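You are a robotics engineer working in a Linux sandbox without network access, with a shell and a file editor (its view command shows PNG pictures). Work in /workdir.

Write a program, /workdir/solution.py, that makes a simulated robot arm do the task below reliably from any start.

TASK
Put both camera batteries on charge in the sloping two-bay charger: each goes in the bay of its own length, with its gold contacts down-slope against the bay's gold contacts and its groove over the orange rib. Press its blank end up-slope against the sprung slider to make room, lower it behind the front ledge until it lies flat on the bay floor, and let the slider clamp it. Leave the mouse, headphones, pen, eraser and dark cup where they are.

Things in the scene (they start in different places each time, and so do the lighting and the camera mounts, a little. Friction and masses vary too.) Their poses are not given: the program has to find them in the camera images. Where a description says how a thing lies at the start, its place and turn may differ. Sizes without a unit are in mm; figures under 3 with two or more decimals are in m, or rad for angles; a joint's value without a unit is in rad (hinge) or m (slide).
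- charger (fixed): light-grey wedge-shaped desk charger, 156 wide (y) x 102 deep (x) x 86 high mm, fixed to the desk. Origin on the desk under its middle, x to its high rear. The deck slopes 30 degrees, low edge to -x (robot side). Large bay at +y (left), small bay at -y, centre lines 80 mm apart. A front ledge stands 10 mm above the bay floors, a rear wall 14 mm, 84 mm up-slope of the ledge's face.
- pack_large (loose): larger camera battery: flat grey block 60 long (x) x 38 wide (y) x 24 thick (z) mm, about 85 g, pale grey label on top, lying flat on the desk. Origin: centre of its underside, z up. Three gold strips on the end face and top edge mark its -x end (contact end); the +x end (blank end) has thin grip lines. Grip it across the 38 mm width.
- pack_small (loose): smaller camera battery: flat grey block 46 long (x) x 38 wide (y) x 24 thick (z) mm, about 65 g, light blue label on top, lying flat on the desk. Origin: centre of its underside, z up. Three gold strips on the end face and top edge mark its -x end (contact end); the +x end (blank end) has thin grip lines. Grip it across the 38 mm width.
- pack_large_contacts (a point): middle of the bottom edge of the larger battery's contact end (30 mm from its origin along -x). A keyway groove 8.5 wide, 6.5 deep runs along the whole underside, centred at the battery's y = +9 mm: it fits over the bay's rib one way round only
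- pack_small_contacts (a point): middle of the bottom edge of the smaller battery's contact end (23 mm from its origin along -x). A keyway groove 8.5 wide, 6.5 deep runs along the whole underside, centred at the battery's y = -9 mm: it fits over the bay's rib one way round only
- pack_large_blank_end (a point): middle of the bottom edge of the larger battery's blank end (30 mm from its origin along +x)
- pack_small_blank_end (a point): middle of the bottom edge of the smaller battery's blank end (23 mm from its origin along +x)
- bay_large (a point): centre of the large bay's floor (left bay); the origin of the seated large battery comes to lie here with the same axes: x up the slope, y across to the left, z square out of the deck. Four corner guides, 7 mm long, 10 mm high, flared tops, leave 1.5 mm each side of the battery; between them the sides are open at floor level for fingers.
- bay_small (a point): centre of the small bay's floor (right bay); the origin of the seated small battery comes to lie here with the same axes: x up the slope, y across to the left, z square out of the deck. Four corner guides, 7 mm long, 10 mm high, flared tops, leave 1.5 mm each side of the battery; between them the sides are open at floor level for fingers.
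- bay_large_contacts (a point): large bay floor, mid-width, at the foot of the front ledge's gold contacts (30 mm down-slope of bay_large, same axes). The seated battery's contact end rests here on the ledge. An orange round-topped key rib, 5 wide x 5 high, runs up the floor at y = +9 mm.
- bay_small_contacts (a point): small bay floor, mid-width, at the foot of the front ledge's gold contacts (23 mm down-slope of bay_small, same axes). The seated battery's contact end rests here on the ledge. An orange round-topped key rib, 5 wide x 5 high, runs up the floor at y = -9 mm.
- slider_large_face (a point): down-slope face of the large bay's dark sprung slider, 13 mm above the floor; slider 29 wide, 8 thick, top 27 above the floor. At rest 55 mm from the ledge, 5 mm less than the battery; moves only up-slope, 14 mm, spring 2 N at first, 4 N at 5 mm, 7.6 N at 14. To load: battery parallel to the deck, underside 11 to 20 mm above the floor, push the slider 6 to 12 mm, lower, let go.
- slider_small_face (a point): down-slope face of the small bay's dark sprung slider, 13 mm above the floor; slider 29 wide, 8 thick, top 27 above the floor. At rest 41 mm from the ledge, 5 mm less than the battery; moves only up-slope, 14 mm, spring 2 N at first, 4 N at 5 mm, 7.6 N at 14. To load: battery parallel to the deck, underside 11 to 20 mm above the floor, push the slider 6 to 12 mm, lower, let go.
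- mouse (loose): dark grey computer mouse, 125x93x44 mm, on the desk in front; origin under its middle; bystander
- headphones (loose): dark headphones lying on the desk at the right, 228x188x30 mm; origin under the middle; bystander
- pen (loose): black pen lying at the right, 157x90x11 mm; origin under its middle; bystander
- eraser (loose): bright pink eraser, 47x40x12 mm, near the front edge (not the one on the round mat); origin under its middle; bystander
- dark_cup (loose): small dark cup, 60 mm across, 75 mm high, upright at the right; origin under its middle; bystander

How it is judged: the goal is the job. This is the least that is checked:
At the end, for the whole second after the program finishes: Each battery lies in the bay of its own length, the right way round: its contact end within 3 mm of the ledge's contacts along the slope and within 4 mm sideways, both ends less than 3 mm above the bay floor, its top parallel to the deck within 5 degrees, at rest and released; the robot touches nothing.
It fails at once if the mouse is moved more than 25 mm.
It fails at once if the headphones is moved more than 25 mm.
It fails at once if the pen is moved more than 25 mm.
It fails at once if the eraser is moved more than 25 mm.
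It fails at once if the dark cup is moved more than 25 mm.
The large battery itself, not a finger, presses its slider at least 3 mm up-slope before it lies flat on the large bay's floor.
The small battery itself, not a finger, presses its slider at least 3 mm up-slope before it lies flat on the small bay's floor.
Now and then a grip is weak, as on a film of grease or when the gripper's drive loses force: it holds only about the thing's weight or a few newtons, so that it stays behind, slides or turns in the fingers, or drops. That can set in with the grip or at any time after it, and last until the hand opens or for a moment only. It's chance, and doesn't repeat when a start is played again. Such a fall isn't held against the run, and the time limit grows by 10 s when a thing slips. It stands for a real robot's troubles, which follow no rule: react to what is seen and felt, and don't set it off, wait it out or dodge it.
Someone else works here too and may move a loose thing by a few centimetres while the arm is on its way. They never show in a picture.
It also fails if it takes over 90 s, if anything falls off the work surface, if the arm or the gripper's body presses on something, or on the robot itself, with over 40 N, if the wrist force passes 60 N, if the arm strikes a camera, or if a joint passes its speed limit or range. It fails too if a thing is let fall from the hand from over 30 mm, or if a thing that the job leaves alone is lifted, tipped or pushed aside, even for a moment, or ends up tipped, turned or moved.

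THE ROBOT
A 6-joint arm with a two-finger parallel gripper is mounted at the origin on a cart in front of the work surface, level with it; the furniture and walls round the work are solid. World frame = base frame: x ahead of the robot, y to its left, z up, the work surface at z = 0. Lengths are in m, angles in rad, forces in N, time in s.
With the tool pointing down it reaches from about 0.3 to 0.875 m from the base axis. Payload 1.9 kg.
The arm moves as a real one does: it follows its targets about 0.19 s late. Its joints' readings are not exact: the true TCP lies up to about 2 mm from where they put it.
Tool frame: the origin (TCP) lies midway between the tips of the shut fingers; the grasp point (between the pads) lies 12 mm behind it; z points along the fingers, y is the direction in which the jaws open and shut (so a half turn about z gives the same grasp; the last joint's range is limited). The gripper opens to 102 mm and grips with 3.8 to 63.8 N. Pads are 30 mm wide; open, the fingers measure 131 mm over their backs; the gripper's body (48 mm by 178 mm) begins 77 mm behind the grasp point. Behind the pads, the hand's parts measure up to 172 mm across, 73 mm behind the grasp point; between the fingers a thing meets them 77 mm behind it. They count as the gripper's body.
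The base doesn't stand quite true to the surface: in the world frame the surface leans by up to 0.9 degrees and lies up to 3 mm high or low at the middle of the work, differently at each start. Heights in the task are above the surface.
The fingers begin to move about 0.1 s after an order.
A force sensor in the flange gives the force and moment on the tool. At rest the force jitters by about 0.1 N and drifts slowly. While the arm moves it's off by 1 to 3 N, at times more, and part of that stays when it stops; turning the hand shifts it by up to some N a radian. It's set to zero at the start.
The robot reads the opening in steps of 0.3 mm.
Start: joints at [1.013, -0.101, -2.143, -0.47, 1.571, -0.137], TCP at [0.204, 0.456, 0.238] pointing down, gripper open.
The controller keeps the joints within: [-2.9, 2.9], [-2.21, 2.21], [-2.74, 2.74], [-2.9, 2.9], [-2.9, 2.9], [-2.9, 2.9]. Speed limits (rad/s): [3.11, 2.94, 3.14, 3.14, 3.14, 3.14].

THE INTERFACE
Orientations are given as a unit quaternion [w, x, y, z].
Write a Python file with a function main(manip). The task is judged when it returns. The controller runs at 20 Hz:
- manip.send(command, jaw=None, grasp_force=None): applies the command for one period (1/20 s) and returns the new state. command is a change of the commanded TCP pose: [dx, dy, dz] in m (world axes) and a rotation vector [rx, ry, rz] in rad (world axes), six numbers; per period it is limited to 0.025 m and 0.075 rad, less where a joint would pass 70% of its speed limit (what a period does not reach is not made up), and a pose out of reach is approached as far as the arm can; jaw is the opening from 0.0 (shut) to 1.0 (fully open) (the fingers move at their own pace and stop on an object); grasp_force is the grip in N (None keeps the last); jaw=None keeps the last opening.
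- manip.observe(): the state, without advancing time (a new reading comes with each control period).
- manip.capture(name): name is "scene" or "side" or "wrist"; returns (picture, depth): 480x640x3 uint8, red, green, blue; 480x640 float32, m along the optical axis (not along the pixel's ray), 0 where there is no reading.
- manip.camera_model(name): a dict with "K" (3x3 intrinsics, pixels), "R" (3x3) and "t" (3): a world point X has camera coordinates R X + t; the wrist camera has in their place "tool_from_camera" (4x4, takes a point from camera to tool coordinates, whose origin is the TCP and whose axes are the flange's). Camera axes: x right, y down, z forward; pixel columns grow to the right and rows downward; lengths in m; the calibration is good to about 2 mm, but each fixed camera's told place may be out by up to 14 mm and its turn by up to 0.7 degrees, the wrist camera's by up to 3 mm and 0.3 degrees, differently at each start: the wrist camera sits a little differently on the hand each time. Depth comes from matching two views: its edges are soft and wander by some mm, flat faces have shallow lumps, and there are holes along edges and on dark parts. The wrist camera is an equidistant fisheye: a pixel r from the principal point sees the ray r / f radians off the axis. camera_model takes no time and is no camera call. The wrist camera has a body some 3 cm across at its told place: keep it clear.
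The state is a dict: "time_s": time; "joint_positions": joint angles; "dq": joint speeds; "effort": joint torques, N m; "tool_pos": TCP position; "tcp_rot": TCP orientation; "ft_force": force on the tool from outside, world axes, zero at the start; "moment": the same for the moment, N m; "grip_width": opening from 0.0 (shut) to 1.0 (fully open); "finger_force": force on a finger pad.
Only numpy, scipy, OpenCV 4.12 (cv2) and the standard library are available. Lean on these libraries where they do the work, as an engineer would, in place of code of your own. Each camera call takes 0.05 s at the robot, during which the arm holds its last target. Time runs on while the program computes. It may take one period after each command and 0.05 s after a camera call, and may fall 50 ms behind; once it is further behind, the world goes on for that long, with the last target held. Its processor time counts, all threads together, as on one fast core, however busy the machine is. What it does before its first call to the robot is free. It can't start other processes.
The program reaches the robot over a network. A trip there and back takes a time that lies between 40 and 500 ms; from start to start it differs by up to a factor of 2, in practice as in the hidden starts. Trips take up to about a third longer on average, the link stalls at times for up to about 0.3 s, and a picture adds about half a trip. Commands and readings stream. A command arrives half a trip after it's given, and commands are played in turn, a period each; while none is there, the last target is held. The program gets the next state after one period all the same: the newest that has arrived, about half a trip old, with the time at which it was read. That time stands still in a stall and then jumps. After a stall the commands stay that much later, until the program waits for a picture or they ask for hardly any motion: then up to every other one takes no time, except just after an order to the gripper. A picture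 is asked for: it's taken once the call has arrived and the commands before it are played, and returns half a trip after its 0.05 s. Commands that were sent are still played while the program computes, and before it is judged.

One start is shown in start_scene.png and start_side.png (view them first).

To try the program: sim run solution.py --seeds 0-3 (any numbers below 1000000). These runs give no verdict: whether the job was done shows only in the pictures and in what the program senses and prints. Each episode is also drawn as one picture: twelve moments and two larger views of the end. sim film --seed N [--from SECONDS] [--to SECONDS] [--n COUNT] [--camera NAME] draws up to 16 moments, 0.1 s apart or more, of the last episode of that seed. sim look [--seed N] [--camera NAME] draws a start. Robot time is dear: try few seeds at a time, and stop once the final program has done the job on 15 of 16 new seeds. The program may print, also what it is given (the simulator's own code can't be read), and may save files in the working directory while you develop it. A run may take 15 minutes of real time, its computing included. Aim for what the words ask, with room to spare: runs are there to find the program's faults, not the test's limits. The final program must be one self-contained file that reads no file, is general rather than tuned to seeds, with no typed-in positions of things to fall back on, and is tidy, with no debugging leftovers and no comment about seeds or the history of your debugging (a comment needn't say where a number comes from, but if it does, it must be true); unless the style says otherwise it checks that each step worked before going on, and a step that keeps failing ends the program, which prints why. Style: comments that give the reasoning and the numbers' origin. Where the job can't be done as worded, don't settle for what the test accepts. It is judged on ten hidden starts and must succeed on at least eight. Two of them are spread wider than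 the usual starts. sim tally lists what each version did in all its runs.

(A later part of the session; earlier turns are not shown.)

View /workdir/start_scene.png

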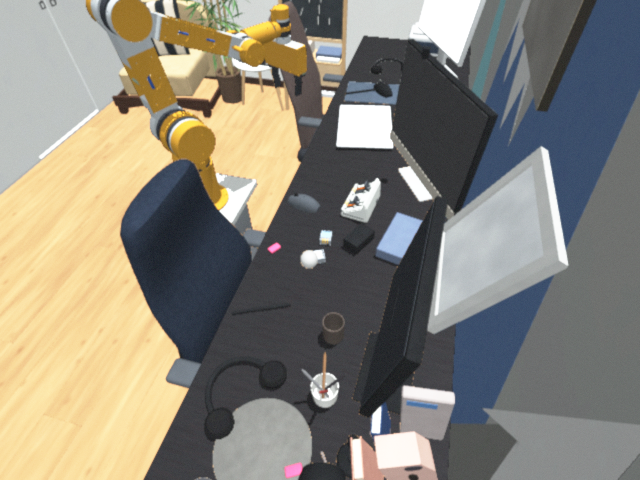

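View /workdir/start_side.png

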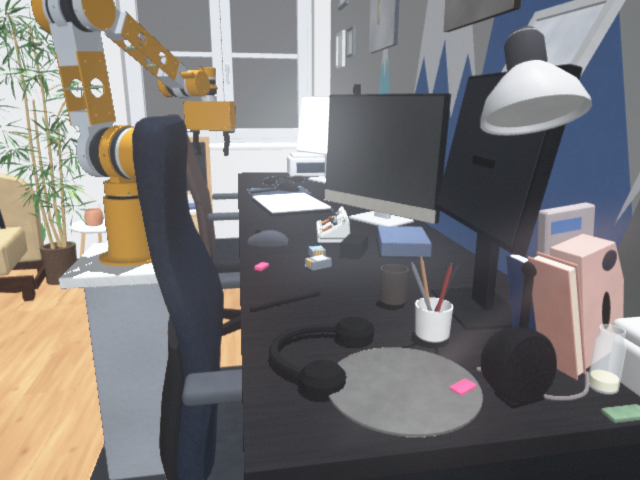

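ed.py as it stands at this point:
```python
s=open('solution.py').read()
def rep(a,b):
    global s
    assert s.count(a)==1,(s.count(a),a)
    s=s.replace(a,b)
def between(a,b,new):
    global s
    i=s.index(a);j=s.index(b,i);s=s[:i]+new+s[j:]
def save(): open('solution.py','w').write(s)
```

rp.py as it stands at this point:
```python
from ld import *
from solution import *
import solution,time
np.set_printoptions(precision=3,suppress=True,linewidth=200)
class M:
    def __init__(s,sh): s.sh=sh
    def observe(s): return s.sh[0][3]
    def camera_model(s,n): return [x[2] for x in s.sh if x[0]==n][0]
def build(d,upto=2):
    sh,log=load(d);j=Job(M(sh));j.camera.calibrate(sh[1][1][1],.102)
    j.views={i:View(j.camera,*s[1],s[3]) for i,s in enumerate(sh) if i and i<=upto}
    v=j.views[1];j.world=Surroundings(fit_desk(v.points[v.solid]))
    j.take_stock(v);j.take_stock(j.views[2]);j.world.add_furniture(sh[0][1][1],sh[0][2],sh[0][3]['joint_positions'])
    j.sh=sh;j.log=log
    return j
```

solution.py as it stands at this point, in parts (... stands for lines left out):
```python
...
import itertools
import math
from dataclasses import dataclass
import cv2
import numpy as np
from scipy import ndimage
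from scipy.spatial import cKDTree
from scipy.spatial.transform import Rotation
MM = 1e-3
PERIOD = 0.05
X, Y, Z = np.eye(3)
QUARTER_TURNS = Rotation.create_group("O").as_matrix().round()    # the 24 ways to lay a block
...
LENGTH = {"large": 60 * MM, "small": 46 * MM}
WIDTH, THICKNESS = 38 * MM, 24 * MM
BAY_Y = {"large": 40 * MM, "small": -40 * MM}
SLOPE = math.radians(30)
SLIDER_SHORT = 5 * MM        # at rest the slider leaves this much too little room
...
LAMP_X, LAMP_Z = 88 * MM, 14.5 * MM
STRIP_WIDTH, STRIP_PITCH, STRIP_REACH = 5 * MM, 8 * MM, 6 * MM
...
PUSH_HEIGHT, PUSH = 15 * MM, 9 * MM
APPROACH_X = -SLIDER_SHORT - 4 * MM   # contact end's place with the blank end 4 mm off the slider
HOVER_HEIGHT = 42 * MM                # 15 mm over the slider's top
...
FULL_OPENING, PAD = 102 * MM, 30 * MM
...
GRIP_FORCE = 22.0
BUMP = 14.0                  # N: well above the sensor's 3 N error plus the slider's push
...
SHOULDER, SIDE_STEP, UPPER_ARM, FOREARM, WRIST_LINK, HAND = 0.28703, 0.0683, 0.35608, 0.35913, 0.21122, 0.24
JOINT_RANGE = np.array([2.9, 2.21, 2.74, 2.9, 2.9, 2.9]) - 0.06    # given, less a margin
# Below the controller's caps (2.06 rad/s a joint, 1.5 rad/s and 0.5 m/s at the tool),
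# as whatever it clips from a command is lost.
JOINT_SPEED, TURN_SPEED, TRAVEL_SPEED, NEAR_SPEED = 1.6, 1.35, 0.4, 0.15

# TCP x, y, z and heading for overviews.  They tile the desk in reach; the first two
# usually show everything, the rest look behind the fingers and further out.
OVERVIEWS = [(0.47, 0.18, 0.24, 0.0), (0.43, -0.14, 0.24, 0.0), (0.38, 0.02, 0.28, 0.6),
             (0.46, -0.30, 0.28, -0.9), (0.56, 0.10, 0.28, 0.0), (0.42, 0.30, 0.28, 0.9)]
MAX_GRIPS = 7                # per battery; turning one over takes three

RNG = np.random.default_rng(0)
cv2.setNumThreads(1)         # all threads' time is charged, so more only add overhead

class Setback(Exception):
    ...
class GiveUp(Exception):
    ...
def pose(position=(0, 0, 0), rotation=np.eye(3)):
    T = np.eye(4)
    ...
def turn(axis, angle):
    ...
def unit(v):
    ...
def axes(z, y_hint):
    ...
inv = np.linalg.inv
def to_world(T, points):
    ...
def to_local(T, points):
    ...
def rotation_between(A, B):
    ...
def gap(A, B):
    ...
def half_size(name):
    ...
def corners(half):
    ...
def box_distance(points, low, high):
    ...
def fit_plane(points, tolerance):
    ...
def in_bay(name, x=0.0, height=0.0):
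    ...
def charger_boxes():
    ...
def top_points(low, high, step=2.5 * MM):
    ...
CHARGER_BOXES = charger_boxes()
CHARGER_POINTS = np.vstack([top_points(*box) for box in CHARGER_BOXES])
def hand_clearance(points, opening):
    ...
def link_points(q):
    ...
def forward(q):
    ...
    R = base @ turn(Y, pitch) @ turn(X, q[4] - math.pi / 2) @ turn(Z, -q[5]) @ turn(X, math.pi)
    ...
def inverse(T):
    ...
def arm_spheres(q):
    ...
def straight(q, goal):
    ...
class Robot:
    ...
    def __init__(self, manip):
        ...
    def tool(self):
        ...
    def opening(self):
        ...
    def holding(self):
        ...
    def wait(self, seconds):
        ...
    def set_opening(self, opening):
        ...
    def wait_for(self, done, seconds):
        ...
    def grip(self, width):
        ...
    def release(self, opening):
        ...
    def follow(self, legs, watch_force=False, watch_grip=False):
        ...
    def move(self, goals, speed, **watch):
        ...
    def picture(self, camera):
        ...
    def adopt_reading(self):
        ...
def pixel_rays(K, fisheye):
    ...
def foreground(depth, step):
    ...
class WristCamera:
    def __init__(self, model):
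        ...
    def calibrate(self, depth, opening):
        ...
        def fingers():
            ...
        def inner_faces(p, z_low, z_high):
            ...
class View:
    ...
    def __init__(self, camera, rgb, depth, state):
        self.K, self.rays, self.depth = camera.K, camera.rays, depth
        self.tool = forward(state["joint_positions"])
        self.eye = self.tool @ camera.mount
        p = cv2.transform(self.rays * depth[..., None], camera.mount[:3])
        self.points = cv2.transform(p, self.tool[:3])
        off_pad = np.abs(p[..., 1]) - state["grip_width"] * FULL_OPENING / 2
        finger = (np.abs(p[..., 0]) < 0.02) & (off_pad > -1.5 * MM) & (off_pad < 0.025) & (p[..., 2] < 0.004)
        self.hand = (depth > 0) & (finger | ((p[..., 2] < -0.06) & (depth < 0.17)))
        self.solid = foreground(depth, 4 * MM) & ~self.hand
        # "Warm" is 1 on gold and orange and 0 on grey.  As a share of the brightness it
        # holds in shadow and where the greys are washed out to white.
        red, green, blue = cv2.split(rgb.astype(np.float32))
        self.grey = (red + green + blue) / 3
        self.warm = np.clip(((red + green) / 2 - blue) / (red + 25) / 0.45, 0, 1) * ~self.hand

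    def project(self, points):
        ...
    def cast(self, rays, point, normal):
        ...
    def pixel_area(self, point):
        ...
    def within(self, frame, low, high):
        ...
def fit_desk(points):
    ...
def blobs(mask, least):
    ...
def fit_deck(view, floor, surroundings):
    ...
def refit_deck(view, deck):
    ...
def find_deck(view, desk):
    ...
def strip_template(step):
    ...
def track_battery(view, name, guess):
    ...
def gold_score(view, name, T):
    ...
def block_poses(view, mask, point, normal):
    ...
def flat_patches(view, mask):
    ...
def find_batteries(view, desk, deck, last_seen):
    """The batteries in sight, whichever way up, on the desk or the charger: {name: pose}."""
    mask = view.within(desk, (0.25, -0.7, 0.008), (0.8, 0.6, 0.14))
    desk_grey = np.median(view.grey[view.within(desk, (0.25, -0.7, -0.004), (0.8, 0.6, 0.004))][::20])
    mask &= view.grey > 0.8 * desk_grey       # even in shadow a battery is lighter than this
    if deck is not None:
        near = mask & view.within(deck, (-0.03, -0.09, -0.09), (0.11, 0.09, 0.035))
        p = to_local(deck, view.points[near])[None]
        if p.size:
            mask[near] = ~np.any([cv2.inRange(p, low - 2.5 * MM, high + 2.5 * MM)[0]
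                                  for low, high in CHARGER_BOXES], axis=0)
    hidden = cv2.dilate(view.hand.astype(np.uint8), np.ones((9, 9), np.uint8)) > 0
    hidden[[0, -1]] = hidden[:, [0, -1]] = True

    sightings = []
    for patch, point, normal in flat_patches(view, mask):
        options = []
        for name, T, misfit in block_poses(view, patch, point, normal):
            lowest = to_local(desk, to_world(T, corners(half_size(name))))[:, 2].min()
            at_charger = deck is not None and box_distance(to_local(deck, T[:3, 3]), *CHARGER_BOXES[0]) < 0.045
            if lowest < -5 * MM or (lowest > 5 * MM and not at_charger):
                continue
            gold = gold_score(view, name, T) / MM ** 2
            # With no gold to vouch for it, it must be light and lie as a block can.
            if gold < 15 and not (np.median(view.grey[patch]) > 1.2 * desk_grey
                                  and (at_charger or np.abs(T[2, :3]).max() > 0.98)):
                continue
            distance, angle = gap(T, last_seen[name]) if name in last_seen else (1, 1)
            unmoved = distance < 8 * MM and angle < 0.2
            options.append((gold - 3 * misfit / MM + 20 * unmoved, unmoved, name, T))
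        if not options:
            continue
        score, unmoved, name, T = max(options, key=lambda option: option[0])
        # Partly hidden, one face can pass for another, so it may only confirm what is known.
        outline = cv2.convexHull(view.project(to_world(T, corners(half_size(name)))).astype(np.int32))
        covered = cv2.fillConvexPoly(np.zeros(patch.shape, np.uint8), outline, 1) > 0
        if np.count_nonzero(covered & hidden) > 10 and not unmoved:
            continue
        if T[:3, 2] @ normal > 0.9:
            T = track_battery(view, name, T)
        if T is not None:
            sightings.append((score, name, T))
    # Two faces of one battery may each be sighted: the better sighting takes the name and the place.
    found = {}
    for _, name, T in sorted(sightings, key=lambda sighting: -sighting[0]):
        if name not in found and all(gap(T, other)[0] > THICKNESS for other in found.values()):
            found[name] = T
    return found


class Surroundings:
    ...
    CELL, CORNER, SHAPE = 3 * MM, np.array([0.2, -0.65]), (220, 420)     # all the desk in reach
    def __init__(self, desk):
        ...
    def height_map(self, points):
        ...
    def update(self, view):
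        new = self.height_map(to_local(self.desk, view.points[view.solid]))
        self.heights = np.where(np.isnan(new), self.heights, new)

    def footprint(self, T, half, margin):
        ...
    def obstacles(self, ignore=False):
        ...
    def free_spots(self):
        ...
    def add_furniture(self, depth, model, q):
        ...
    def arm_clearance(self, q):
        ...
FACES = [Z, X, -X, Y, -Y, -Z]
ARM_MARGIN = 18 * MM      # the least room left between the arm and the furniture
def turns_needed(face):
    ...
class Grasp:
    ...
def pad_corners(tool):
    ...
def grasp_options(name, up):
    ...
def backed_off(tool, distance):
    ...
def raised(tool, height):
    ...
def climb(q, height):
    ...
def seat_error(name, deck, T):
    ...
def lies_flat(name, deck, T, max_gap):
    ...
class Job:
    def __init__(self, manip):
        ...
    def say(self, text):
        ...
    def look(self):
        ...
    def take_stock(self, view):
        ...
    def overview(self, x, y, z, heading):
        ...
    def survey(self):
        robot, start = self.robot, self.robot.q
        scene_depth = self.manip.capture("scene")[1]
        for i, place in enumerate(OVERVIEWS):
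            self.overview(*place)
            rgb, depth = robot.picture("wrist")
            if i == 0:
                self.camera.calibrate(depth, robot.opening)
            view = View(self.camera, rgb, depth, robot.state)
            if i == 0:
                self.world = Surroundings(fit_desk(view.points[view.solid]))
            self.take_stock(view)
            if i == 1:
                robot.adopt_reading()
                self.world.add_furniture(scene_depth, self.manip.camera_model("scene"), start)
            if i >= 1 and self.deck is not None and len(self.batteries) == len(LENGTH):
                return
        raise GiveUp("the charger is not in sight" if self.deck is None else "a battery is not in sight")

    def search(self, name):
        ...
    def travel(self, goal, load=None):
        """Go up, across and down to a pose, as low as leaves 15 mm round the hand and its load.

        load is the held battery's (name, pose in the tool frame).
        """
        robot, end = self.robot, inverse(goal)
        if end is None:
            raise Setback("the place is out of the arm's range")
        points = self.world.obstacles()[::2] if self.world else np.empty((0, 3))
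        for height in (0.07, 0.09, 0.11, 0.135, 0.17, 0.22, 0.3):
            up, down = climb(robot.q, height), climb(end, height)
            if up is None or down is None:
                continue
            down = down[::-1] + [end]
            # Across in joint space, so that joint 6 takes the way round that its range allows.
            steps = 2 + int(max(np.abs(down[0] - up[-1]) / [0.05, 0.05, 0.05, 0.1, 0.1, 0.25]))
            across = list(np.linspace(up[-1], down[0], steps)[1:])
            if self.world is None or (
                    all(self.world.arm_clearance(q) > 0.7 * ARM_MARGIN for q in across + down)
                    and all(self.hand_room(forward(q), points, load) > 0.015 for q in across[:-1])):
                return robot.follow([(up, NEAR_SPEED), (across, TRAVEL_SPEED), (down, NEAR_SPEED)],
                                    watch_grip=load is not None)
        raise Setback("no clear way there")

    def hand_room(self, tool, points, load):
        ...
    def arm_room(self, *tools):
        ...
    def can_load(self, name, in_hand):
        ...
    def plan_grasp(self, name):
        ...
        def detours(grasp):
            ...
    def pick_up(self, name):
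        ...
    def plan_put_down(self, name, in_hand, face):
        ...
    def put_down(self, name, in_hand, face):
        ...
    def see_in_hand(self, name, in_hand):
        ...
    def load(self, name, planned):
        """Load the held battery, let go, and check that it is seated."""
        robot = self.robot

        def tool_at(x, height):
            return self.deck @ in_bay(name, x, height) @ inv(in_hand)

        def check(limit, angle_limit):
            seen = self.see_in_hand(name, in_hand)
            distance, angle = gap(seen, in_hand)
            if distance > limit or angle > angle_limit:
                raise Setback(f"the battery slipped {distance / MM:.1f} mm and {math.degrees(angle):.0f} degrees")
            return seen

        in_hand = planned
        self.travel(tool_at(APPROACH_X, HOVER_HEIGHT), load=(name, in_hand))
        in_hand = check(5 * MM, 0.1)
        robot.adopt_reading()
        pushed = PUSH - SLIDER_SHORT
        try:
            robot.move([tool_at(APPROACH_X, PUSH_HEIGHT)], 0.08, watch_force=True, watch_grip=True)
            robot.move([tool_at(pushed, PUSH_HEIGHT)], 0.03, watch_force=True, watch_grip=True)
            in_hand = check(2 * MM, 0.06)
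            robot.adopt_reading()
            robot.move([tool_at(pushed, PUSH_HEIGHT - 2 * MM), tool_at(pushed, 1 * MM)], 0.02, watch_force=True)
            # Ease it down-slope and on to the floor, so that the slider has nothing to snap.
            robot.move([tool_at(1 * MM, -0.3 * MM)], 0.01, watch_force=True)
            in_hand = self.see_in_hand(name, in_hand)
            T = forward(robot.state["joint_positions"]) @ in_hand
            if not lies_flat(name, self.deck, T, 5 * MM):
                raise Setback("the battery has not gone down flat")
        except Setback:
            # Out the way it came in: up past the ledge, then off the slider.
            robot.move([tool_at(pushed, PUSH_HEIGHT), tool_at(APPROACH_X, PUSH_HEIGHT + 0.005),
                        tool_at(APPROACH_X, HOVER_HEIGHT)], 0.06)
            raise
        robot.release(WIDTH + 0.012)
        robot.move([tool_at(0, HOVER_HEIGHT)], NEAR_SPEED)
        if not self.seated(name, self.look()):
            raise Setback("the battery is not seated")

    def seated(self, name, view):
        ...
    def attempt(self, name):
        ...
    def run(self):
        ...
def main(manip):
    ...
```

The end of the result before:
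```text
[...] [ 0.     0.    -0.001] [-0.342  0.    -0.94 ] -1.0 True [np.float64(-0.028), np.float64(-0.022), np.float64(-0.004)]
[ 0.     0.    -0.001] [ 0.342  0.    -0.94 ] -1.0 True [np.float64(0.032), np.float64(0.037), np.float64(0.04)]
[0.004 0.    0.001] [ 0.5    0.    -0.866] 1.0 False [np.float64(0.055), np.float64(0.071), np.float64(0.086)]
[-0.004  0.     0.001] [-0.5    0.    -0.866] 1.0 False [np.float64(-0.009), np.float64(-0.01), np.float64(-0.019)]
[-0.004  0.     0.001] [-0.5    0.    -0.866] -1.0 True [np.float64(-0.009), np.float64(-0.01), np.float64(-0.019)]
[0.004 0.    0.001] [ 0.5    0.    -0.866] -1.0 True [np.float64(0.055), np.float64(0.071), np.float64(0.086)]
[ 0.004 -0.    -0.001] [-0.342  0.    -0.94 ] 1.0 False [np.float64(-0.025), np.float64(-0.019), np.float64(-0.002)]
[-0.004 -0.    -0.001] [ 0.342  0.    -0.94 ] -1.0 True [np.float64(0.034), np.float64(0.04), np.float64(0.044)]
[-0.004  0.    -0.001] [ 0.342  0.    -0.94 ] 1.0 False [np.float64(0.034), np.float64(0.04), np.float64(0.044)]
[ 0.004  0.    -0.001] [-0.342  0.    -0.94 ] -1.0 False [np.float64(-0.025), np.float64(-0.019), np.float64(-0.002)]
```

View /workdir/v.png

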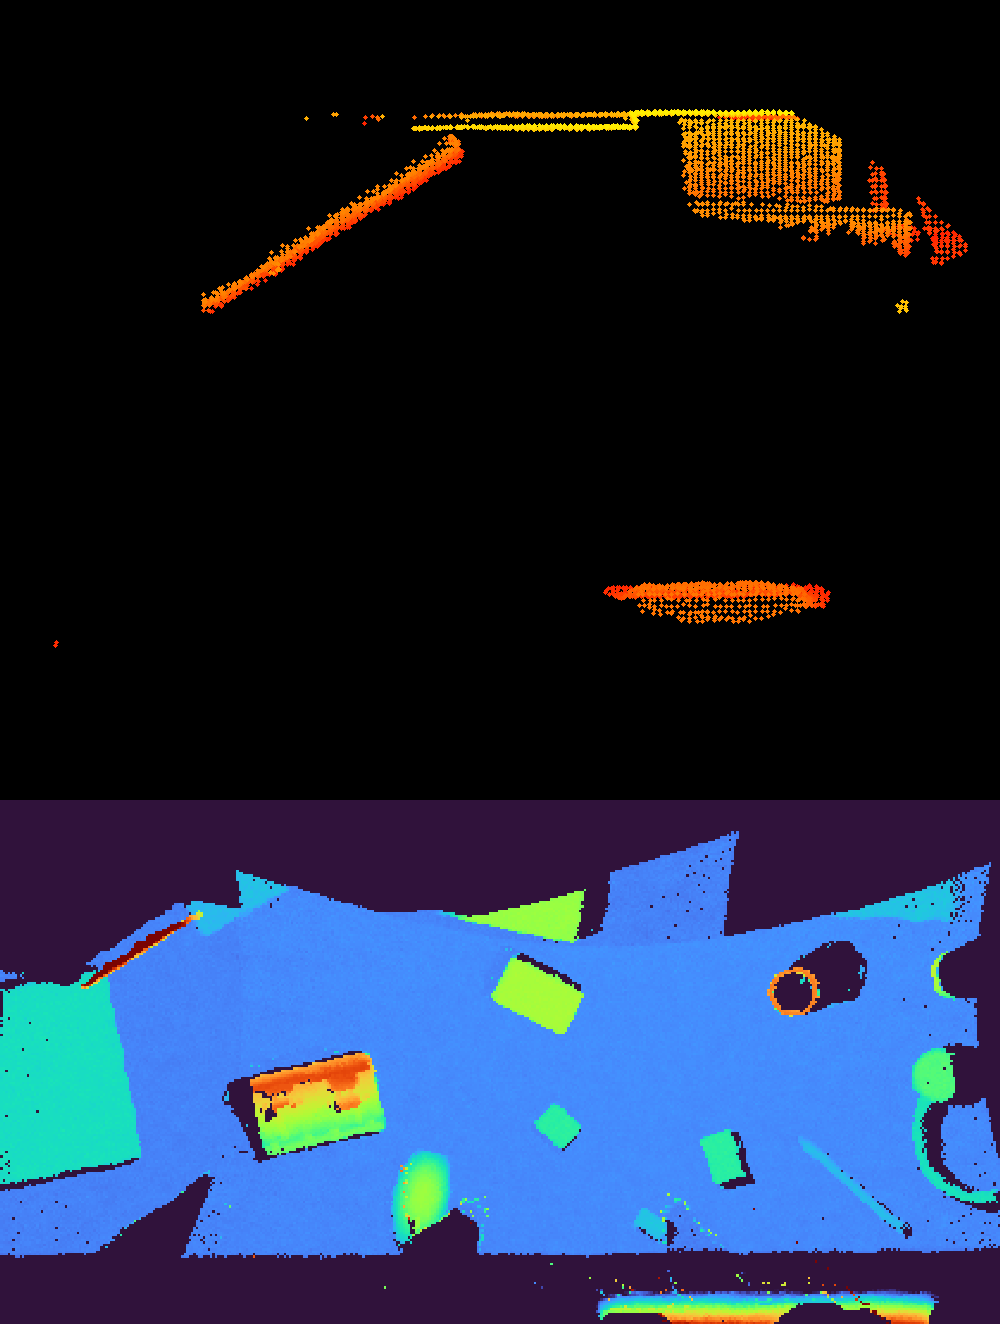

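```bash
cd /workdir; python3 - <<'E'
from ed import *
rep('''        new = self.height_map(to_local(self.desk, view.points[view.solid]))
''','''        # Lone readings, and those smeared off the hand's edges, would stand as phantom posts.
        company = cv2.boxFilter(view.solid.astype(np.uint8), -1, (3, 3), normalize=False) >= 4
        new = self.height_map(to_local(self.desk, view.points[view.solid & company & ~view.hand_fringe]))
''')
rep('''        self.solid = foreground''','''        self.hand_fringe = cv2.dilate(self.hand.astype(np.uint8), np.ones((13, 13), np.uint8)) > 0
        self.solid = foreground''')
rep('''    hidden = cv2.dilate(view.hand.astype(np.uint8), np.ones((9, 9), np.uint8)) > 0
''','''    hidden = view.hand_fringe.copy()
''')
rep("(0.47, 0.18, 0.24, 0.0), (0.43, -0.14, 0.24, 0.0)","(0.48, 0.15, 0.25, 0.0), (0.41, -0.12, 0.25, 0.0)")
rep("(0.07, 0.09, 0.11,","(0.08, 0.095, 0.11,")
rep("self.camera.calibrate(depth, robot.opening)","self.camera.calibrate(depth, FULL_OPENING)")
rep("tool_at(1 * MM, -0.3 * MM)","tool_at(0, -1 * MM)")
rep("""            # Ease it down-slope and on to the floor, so that the slider has nothing to snap.
""","""            # Ease it down-slope, so that the slider has nothing to snap, and on to the floor.
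            # The arm gives about 1 mm for 4 N (measured), so the extra 1 mm is a light press.
""")
rep("lies_flat(name, self.deck, T, 5 * MM)","lies_flat(name, self.deck, T, 7 * MM)")
rep('''        in_hand = check(5 * MM, 0.1)
''','''        robot.wait(0.25)      # a long swing rings for longer
        in_hand = check(5 * MM, 0.1)
''')
save()
E
python3 -c "
from rp import *
j=build('d/r_256004_1698')
c,g,o,d=j.plan_grasp('large');print(c,g.tool[:3,2:].T,o,d)
h=cv2.applyColorMap(np.clip(np.nan_to_num(j.world.heights,nan=-.02)*2000+40,0,255).astype('uint8'),cv2.COLORMAP_TURBO)[::-1,::-1]
cv2.imwrite('v.png',cv2.resize(h,(1260,660),interpolation=0))
"; cat solution.py rec.py > dev.py; sim run dev.py --seeds 8-11 | cut -c1-200
```

View /workdir/v.png

```text
11.838502675450435 [[ 0.342  0.    -0.94 ]
 [ 0.004 -0.    -0.001]] 0.054 False
seed 8: ran (60.28 s, 2.5 s of it while the program computed)
  peaks (forces smoothed over 0.04 s; joint_speed as a share of its limit): {'wrist_N': 9.99, 'joint_speed': 0.51}; upsets: ['pack_large was moved 16 mm at 5.3 s']
  printed:
    cal 0.9994 [-0.3 -1.  -0.7]
      4.0 s     pick large at [0.516 0.002 0.013] yaw -91 up [ 0.   -0.01  1.  ] cost 0.3 tips [ 0.  0. -6.] z [ 0.  0. -1.] open 54 direct True arm 0.129
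      6.2 s  large: it lies 17 mm and 0 degrees from where it was seen
     10.2 s     picked
     13.7 s     inhand [-0.5 -0.3 -5.1] d [-0.5 -0.3  0.9] 0.0deg  bay [-9.1 -0.4 44.2] 0.2 F [-3.6  5.5 -2.4] lag [ 0.3 -0.5  1.2] deck [407.  267.2  27.9] ff 22
     15.5 s     inhand [-0.5 -0.3 -5.1] d [-0. -0. -0.] 0.0deg  bay [ 2.6 -0.1 13.9] 0.1 F [-8.8  5.4 -0.9] lag [-1.1 -0.3 -0.9] deck [407.2 267.1  28.4] ff 22
     17.6 s     inhand [-0.5 -0.3 -5.1] d [0. 0. 0.] 0.1deg  bay [ 2.7 -0.4  0.3] 0.5 F [-6.8  5.3  7.6] lag [ 2.5 -0.4  1.1] deck [407.1 267.2  28.3] ff 22
     19.0 s  large: seated (along 0.1 mm, across -0.5 mm, height 0.6 mm, tilt 0.3 degrees)
     19.0 s     pick small at [ 0.405 -0.315  0.014] yaw 85 up [0.01 0.01 1.  ] cost 15.3 tips [-0.  4. -1.] z [ 0.    0.34 -0.94] open 62 direct False arm 0.027
     26.1 s     picked
     26.1 s  small: cannot be loaded as it lies, laying it down to grip it anew
     29.9 s     pick small at [ 0.514 -0.312  0.013] yaw 23 up [-0.01  0.    1.  ] cost 0.5 tips [0. 0. 1.] z [ 0.  0. -1.] open 54 direct True arm 0.038
     35.2 s     picked
     38.7 s     inhand [-0.  -0.2  1.7] d [-0.  -0.2  0.7] 0.1deg  bay [-7.7  0.6 42.2] 0.2 F [-3.4  5.5 -2.4] lag [0.5 0.3 0.4] deck [406.7 267.   27.6] ff 22
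     40.5 s     inhand [-2.2 -0.3  2. ] d [-2.2 -0.   0.3] 2.1deg  bay [ 0.5 -0.3 15.1] 2.3 F [-8.2  5.2 -1.5] lag [-0.4 -0.4 -0.4] deck [407.  267.1  27.9] ff 22
     41.3 s  small: the battery slipped 2.2 mm and 2 degrees
     45.5 s     pick small at [0.466 0.12  0.014] yaw 0 up [-0.01 -0.    1.  ] cost 0.5 tips [0. 0. 1.] z [ 0.  0. -1.] open 54 direct True arm inf
     49.6 s     picked
     52.6 s     inhand [-0.3 -0.   1.2] d [-0.3 -0.   0.2] 0.1deg  bay [-8.4 -0.7 42. ] 0.0 F [-3.6  5.2 -2.4] lag [ 0.4 -0.4  0.1] deck [406.6 267.3  27.5] ff 22
     54.3 s     inhand [-0.3 -0.   1.2] d [-0.  0.  0.] 0.1deg  bay [ 2.5  0.2 14.3] 0.3 F [-9.   5.1 -1.8] lag [-0.9  0.  -0.5] deck [407.  267.2  27.9] ff 22
     56.4 s     inhand [-0.5 -0.   1.2] d [-0.2 -0.  -0. ] 0.2deg  bay [ 2.3 -0.3  0.4] 0.6 F [-6.5  6.5  7.5] lag [ 2.3 -0.4  1.1] deck [406.9 267.1  27.9] ff 22
     57.9 s  small: seated (along 0.4 mm, across -0.2 mm, height 0.6 mm, tilt 0.9 degrees)
     58.4 s  large: seated (along 0.1 mm, across -0.6 mm, height 0.6 mm, tilt 0.3 degrees)
     58.4 s  small: seated (along 0.4 mm, across -0.4 mm, height 0.6 mm, tilt 0.9 degrees)
     58.4 s  both batteries are on charge
    d/r_258471_1816
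seed 9: ran (33.88 s, 1.23 s of it while the program computed)
  peaks (forces smoothed over 0.04 s; joint_speed as a share of its limit): {'wrist_N': 7.03, 'joint_speed': 0.51}; upsets: ['pack_large was moved 22 mm at 4.9 s']
  printed:
    cal 1.0014 [-1.  -3.5  0.3]
      3.7 s     pick large at [ 0.514 -0.011  0.013] yaw 94 up [ 0. -0.  1.] cost 0.3 tips [ 0.  0. -6.] z [ 0.  0. -1.] open 54 direct True arm 0.116
      5.9 s  large: it lies 22 mm and 1 degrees from where it was seen
     10.0 s     picked
     12.9 s     inhand [ 0.8 -0.5 -5.2] d [ 0.8 -0.5  0.8] 0.1deg  bay [-7.4  0.9 43.4] 0.2 F [-2.8 -2.3  0.6] lag [-0.2 -1.   0.6] deck [576.9 193.4  25. ] ff 22
     14.7 s     inhand [ 0.8 -0.5 -5.2] d [-0. -0. -0.] 0.0deg  bay [ 3.2  0.4 14.6] 0.0 F [-8.8 -2.5  1.3] lag [-0.6  0.1 -0.3] deck [577.  193.1  25.2] ff 22
     16.8 s     inhand [ 0.8 -0.5 -5.2] d [ 0.  0. -0.] 0.2deg  bay [2.7 0.2 0.4] 0.5 F [-6.9 -0.5  5.7] lag [2.6 0.1 1.1] deck [577.  193.   25.1] ff 22
     18.1 s  large: seated (along 0.1 mm, across 0.1 mm, height 0.5 mm, tilt 0.3 degrees)
     18.1 s     pick small at [ 0.493 -0.31   0.014] yaw 66 up [0.01 0.01 1.  ] cost 1.5 tips [0. 0. 1.] z [ 0.  0. -1.] open 54 direct True arm 0.023
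     23.6 s     picked
     26.3 s     inhand [ 0.  -0.6  2.2] d [ 0.  -0.6  1.2] 0.0deg  bay [-7.5 -0.1 41.2] 0.1 F [-2.9 -2.   0.6] lag [ 0.7 -0.3  0.4] deck [576.3 193.4  24.8] ff 22
     28.1 s     inhand [-0.3 -0.3  2.2] d [-0.3  0.3  0. ] 0.1deg  bay [ 2.9  0.7 14.7] 0.2 F [-8.7 -2.3  1.4] lag [-0.7  0.4 -0.4] deck [576.5 193.   24.9] ff 22
     30.2 s     inhand [-0.2 -0.3  2.2] d [ 0. -0. -0.] 0.1deg  bay [2.7 0.4 0.4] 0.5 F [-6.3 -1.9  7.3] lag [2.6 0.4 1.2] deck [576.4 192.9  24.9] ff 22
     31.6 s  small: seated (along 0.2 mm, across 0.5 mm, height 0.9 mm, tilt 0.6 degrees)
     32.2 s  large: seated (along -0.1 mm, across 0.3 mm, height 0.6 mm, tilt 0.3 degrees)
     32.2 s  small: seated (along 0.2 mm, across 0.4 mm, height 0.8 mm, tilt 0.5 degrees)
     32.2 s  both batteries are on charge
    d/r_257868_1815
seed 10: ran (48.53 s, 1.52 s of it while the program computed)
  peaks (forces smoothed over 0.04 s; joint_speed as a share of its limit): {'wrist_N': 28.51, 'joint_speed': 0.5}
  printed:
    cal 1.0006 [ 0.6 -0.1 -1.7]
      3.9 s     pick large at [ 0.554 -0.286  0.013] yaw -126 up [-0.  0.  1.] cost 0.9 tips [-4. -0. -6.] z [ 0.  0. -1.] open 54 direct True arm 0.066
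     10.2 s     picked
     13.9 s     inhand [ 3.5 -0.3 -5.4] d [-0.5 -0.3  0.6] 0.1deg  bay [-9.1  0.7 44.4] 0.4 F [ 1.8  2.  -1.6] lag [ 0.2 -0.8  0.5] deck [546.1 173.4  30.4] ff 22
     15.7 s     inhand [ 1.4 -0.3 -5. ] d [-2.1 -0.   0.5] 1.4deg  bay [ 0.5  0.3 14.7] 1.6 F [-3.2  2.  -1.2] lag [-0.6  0.  -0.4] deck [546.4 173.1  30.9] ff 22
     16.6 s  large: the battery slipped 2.1 mm and 1 degrees
     19.9 s     pick large at [0.466 0.215 0.018] yaw 0 up [-0.01  0.01  1.  ] cost 0.3 tips [ 0.  0. -6.] z [ 0.  0. -1.] open 54 direct True arm inf
     24.3 s     picked
     26.5 s     inhand [-0.  -0.3 -5.9] d [-0.  -0.3  0.1] 0.1deg  bay [-8.6  0.  42.2] 0.1 F [ 1.4  1.7 -2.3] lag [-0.1 -0.  -0.1] deck [546.1 173.4  30.2] ff 22
     28.3 s     inhand [-0.  -0.3 -6. ] d [ 0.  0. -0.] 0.0deg  bay [ 2.9  0.4 14.4] 0.1 F [-4.   2.  -0.8] lag [-0.6  0.1 -0.3] deck [546.3 173.   30.8] ff 22
     30.4 s     inhand [ 0.  -0.3 -5.9] d [ 0. -0.  0.] 0.2deg  bay [ 2.9 -0.1  0.3] 0.4 F [-1.7  2.2  5.4] lag [ 2.8 -0.3  1.1] deck [546.3 172.9  30.8] ff 22
     31.9 s  large: seated (along 0.1 mm, across -0.0 mm, height 0.5 mm, tilt 0.3 degrees)
     31.9 s     pick small at [ 0.419 -0.173  0.015] yaw -51 up [-0. -0.  1.] cost 2.7 tips [-8.  0.  1.] z [-0.5   0.   -0.87] open 54 direct True arm 0.044
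     38.3 s     picked
     40.6 s     inhand [ 8.1 -0.2 -2.3] d [ 0.4 -0.2  0.4] 0.5deg  bay [-7.4 -1.  40.6] 0.5 F [ 1.3  1.8 -1.1] lag [ 0.9 -0.7  0.1] deck [545.6 173.6  31.8] ff 22
     42.5 s     inhand [ 7.9 -0.3 -2.1] d [-0.2 -0.1  0.1] 0.1deg  bay [ 2.5  1.1 14.9] 0.1 F [-4.5  1.6 -1.9] lag [-0.9  0.7 -0.1] deck [545.9 173.3  32.1] ff 22
     44.7 s     inhand [ 7.8 -0.2 -2.3] d [-0.   0.  -0.1] 0.1deg  bay [ 4.2 -0.4  0.5] 0.5 F [-5.5 -3.9 26.6] lag [ 3.8 -0.3  1.1] deck [545.8 173.3  32.1] ff 22
     46.1 s  small: seated (along -0.2 mm, across -0.0 mm, height 1.0 mm, tilt 0.6 degrees)
     46.8 s  large: seated (along 0.1 mm, across -0.0 mm, height 0.8 mm, tilt 0.4 degrees)
     46.8 s  small: seated (along -0.1 mm, across -0.3 mm, height 0.8 mm, tilt 0.4 degrees)
     46.8 s  both batteries are on charge
    d/r_258114_1820
seed 11: ran (41.0 s, 1.45 s of it while the program computed)
  peaks (forces smoothed over 0.04 s; joint_speed as a share of its limit): {'wrist_N': 9.83, 'joint_speed': 0.51}
  printed:
    cal 1.0008 [ 1.2 -2.8 -2. ]
      4.1 s     pick large at [0.526 0.045 0.01 ] yaw -59 up [0.02 0.02 1.  ] cost 0.3 tips [ 0.  0. -6.] z [ 0.  0. -1.] open 54 direct True arm inf
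      9.3 s     picked
     11.8 s     inhand [-0.  -0.  -5.3] d [-0.  -0.   0.7] 0.0deg  bay [-8.2 -0.9 43.7] 0.6 F [-4.6  1.3  0.3] lag [ 0.4 -0.7  0.3] deck [529.  211.4  23.6] ff 22
     13.7 s     inhand [-0.3  0.  -5.3] d [-0.2  0.   0. ] 0.0deg  bay [ 2.6  0.1 14.5] 0.1 F [-10.2   1.4   0.5] lag [-0.7  0.2 -0.3] deck [529.2 211.5  24. ] ff 22
     15.9 s     inhand [ 0.   0.  -5.3] d [ 0.3  0.  -0. ] 0.1deg  bay [ 3.5 -0.3  0.3] 0.4 F [-8.3  0.5  8.2] lag [ 3.  -0.4  1.1] deck [529.1 211.4  24. ] ff 22
     17.4 s  large: seated (along 0.2 mm, across -0.1 mm, height 0.6 mm, tilt 0.5 degrees)
     17.4 s     pick small at [ 0.505 -0.35   0.012] yaw 2 up [ 0.02 -0.02  1.  ] cost 1.1 tips [0. 0. 1.] z [ 0.  0. -1.] open 54 direct True arm 0.026
     23.7 s     picked
     23.9 s  small: the battery left the fingers
     25.3 s     pick small at [ 0.503 -0.352  0.012] yaw 3 up [ 0.01 -0.01  1.  ] cost 1.3 tips [0. 0. 1.] z [ 0.  0. -1.] open 54 direct True arm 0.025
     29.8 s     picked
     33.0 s     inhand [-0.2 -0.   1.5] d [-0.2 -0.   0.5] 0.1deg  bay [-7.4 -0.  42.5] 0.1 F [-4.4  1.5  0.4] lag [0.5 0.1 0.4] deck [528.6 211.6  22.9] ff 13
     34.9 s     inhand [-2.1  0.   1.9] d [-1.9  0.   0.4] 1.9deg  bay [ 0.7 -0.1 14.7] 1.9 F [-9.9  2.2  1.3] lag [-0.5 -0.1 -0.3] deck [528.9 211.6  23.4] ff 22
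     37.1 s     inhand [-2.1  0.1  1.9] d [ 0.   0.  -0.1] 0.0deg  bay [ 2.4 -0.3  0.3] 0.3 F [-8.2  1.1  9.8] lag [ 2.2 -0.3  1. ] deck [528.9 211.6  23.2] ff 22
     38.6 s  small: seated (along 0.4 mm, across -0.5 mm, height 0.7 mm, tilt 0.9 degrees)
     39.2 s  large: seated (along 0.1 mm, across -0.3 mm, height 0.5 mm, tilt 0.2 degrees)
     39.2 s  small: seated (along 0.1 mm, across -0.2 mm, height 0.6 mm, tilt 0.8 degrees)
     39.2 s  both batteries are on charge
    d/r_258101_1821
seed 8 drawn, picture: /workdir/pics/film_12_8.png
seed 9 drawn, picture: /workdir/pics/film_12_9.png
seed 10 drawn, picture: /workdir/pics/film_12_10.png
seed 11 drawn, picture: /workdir/pics/film_12_11.png
4 run
```

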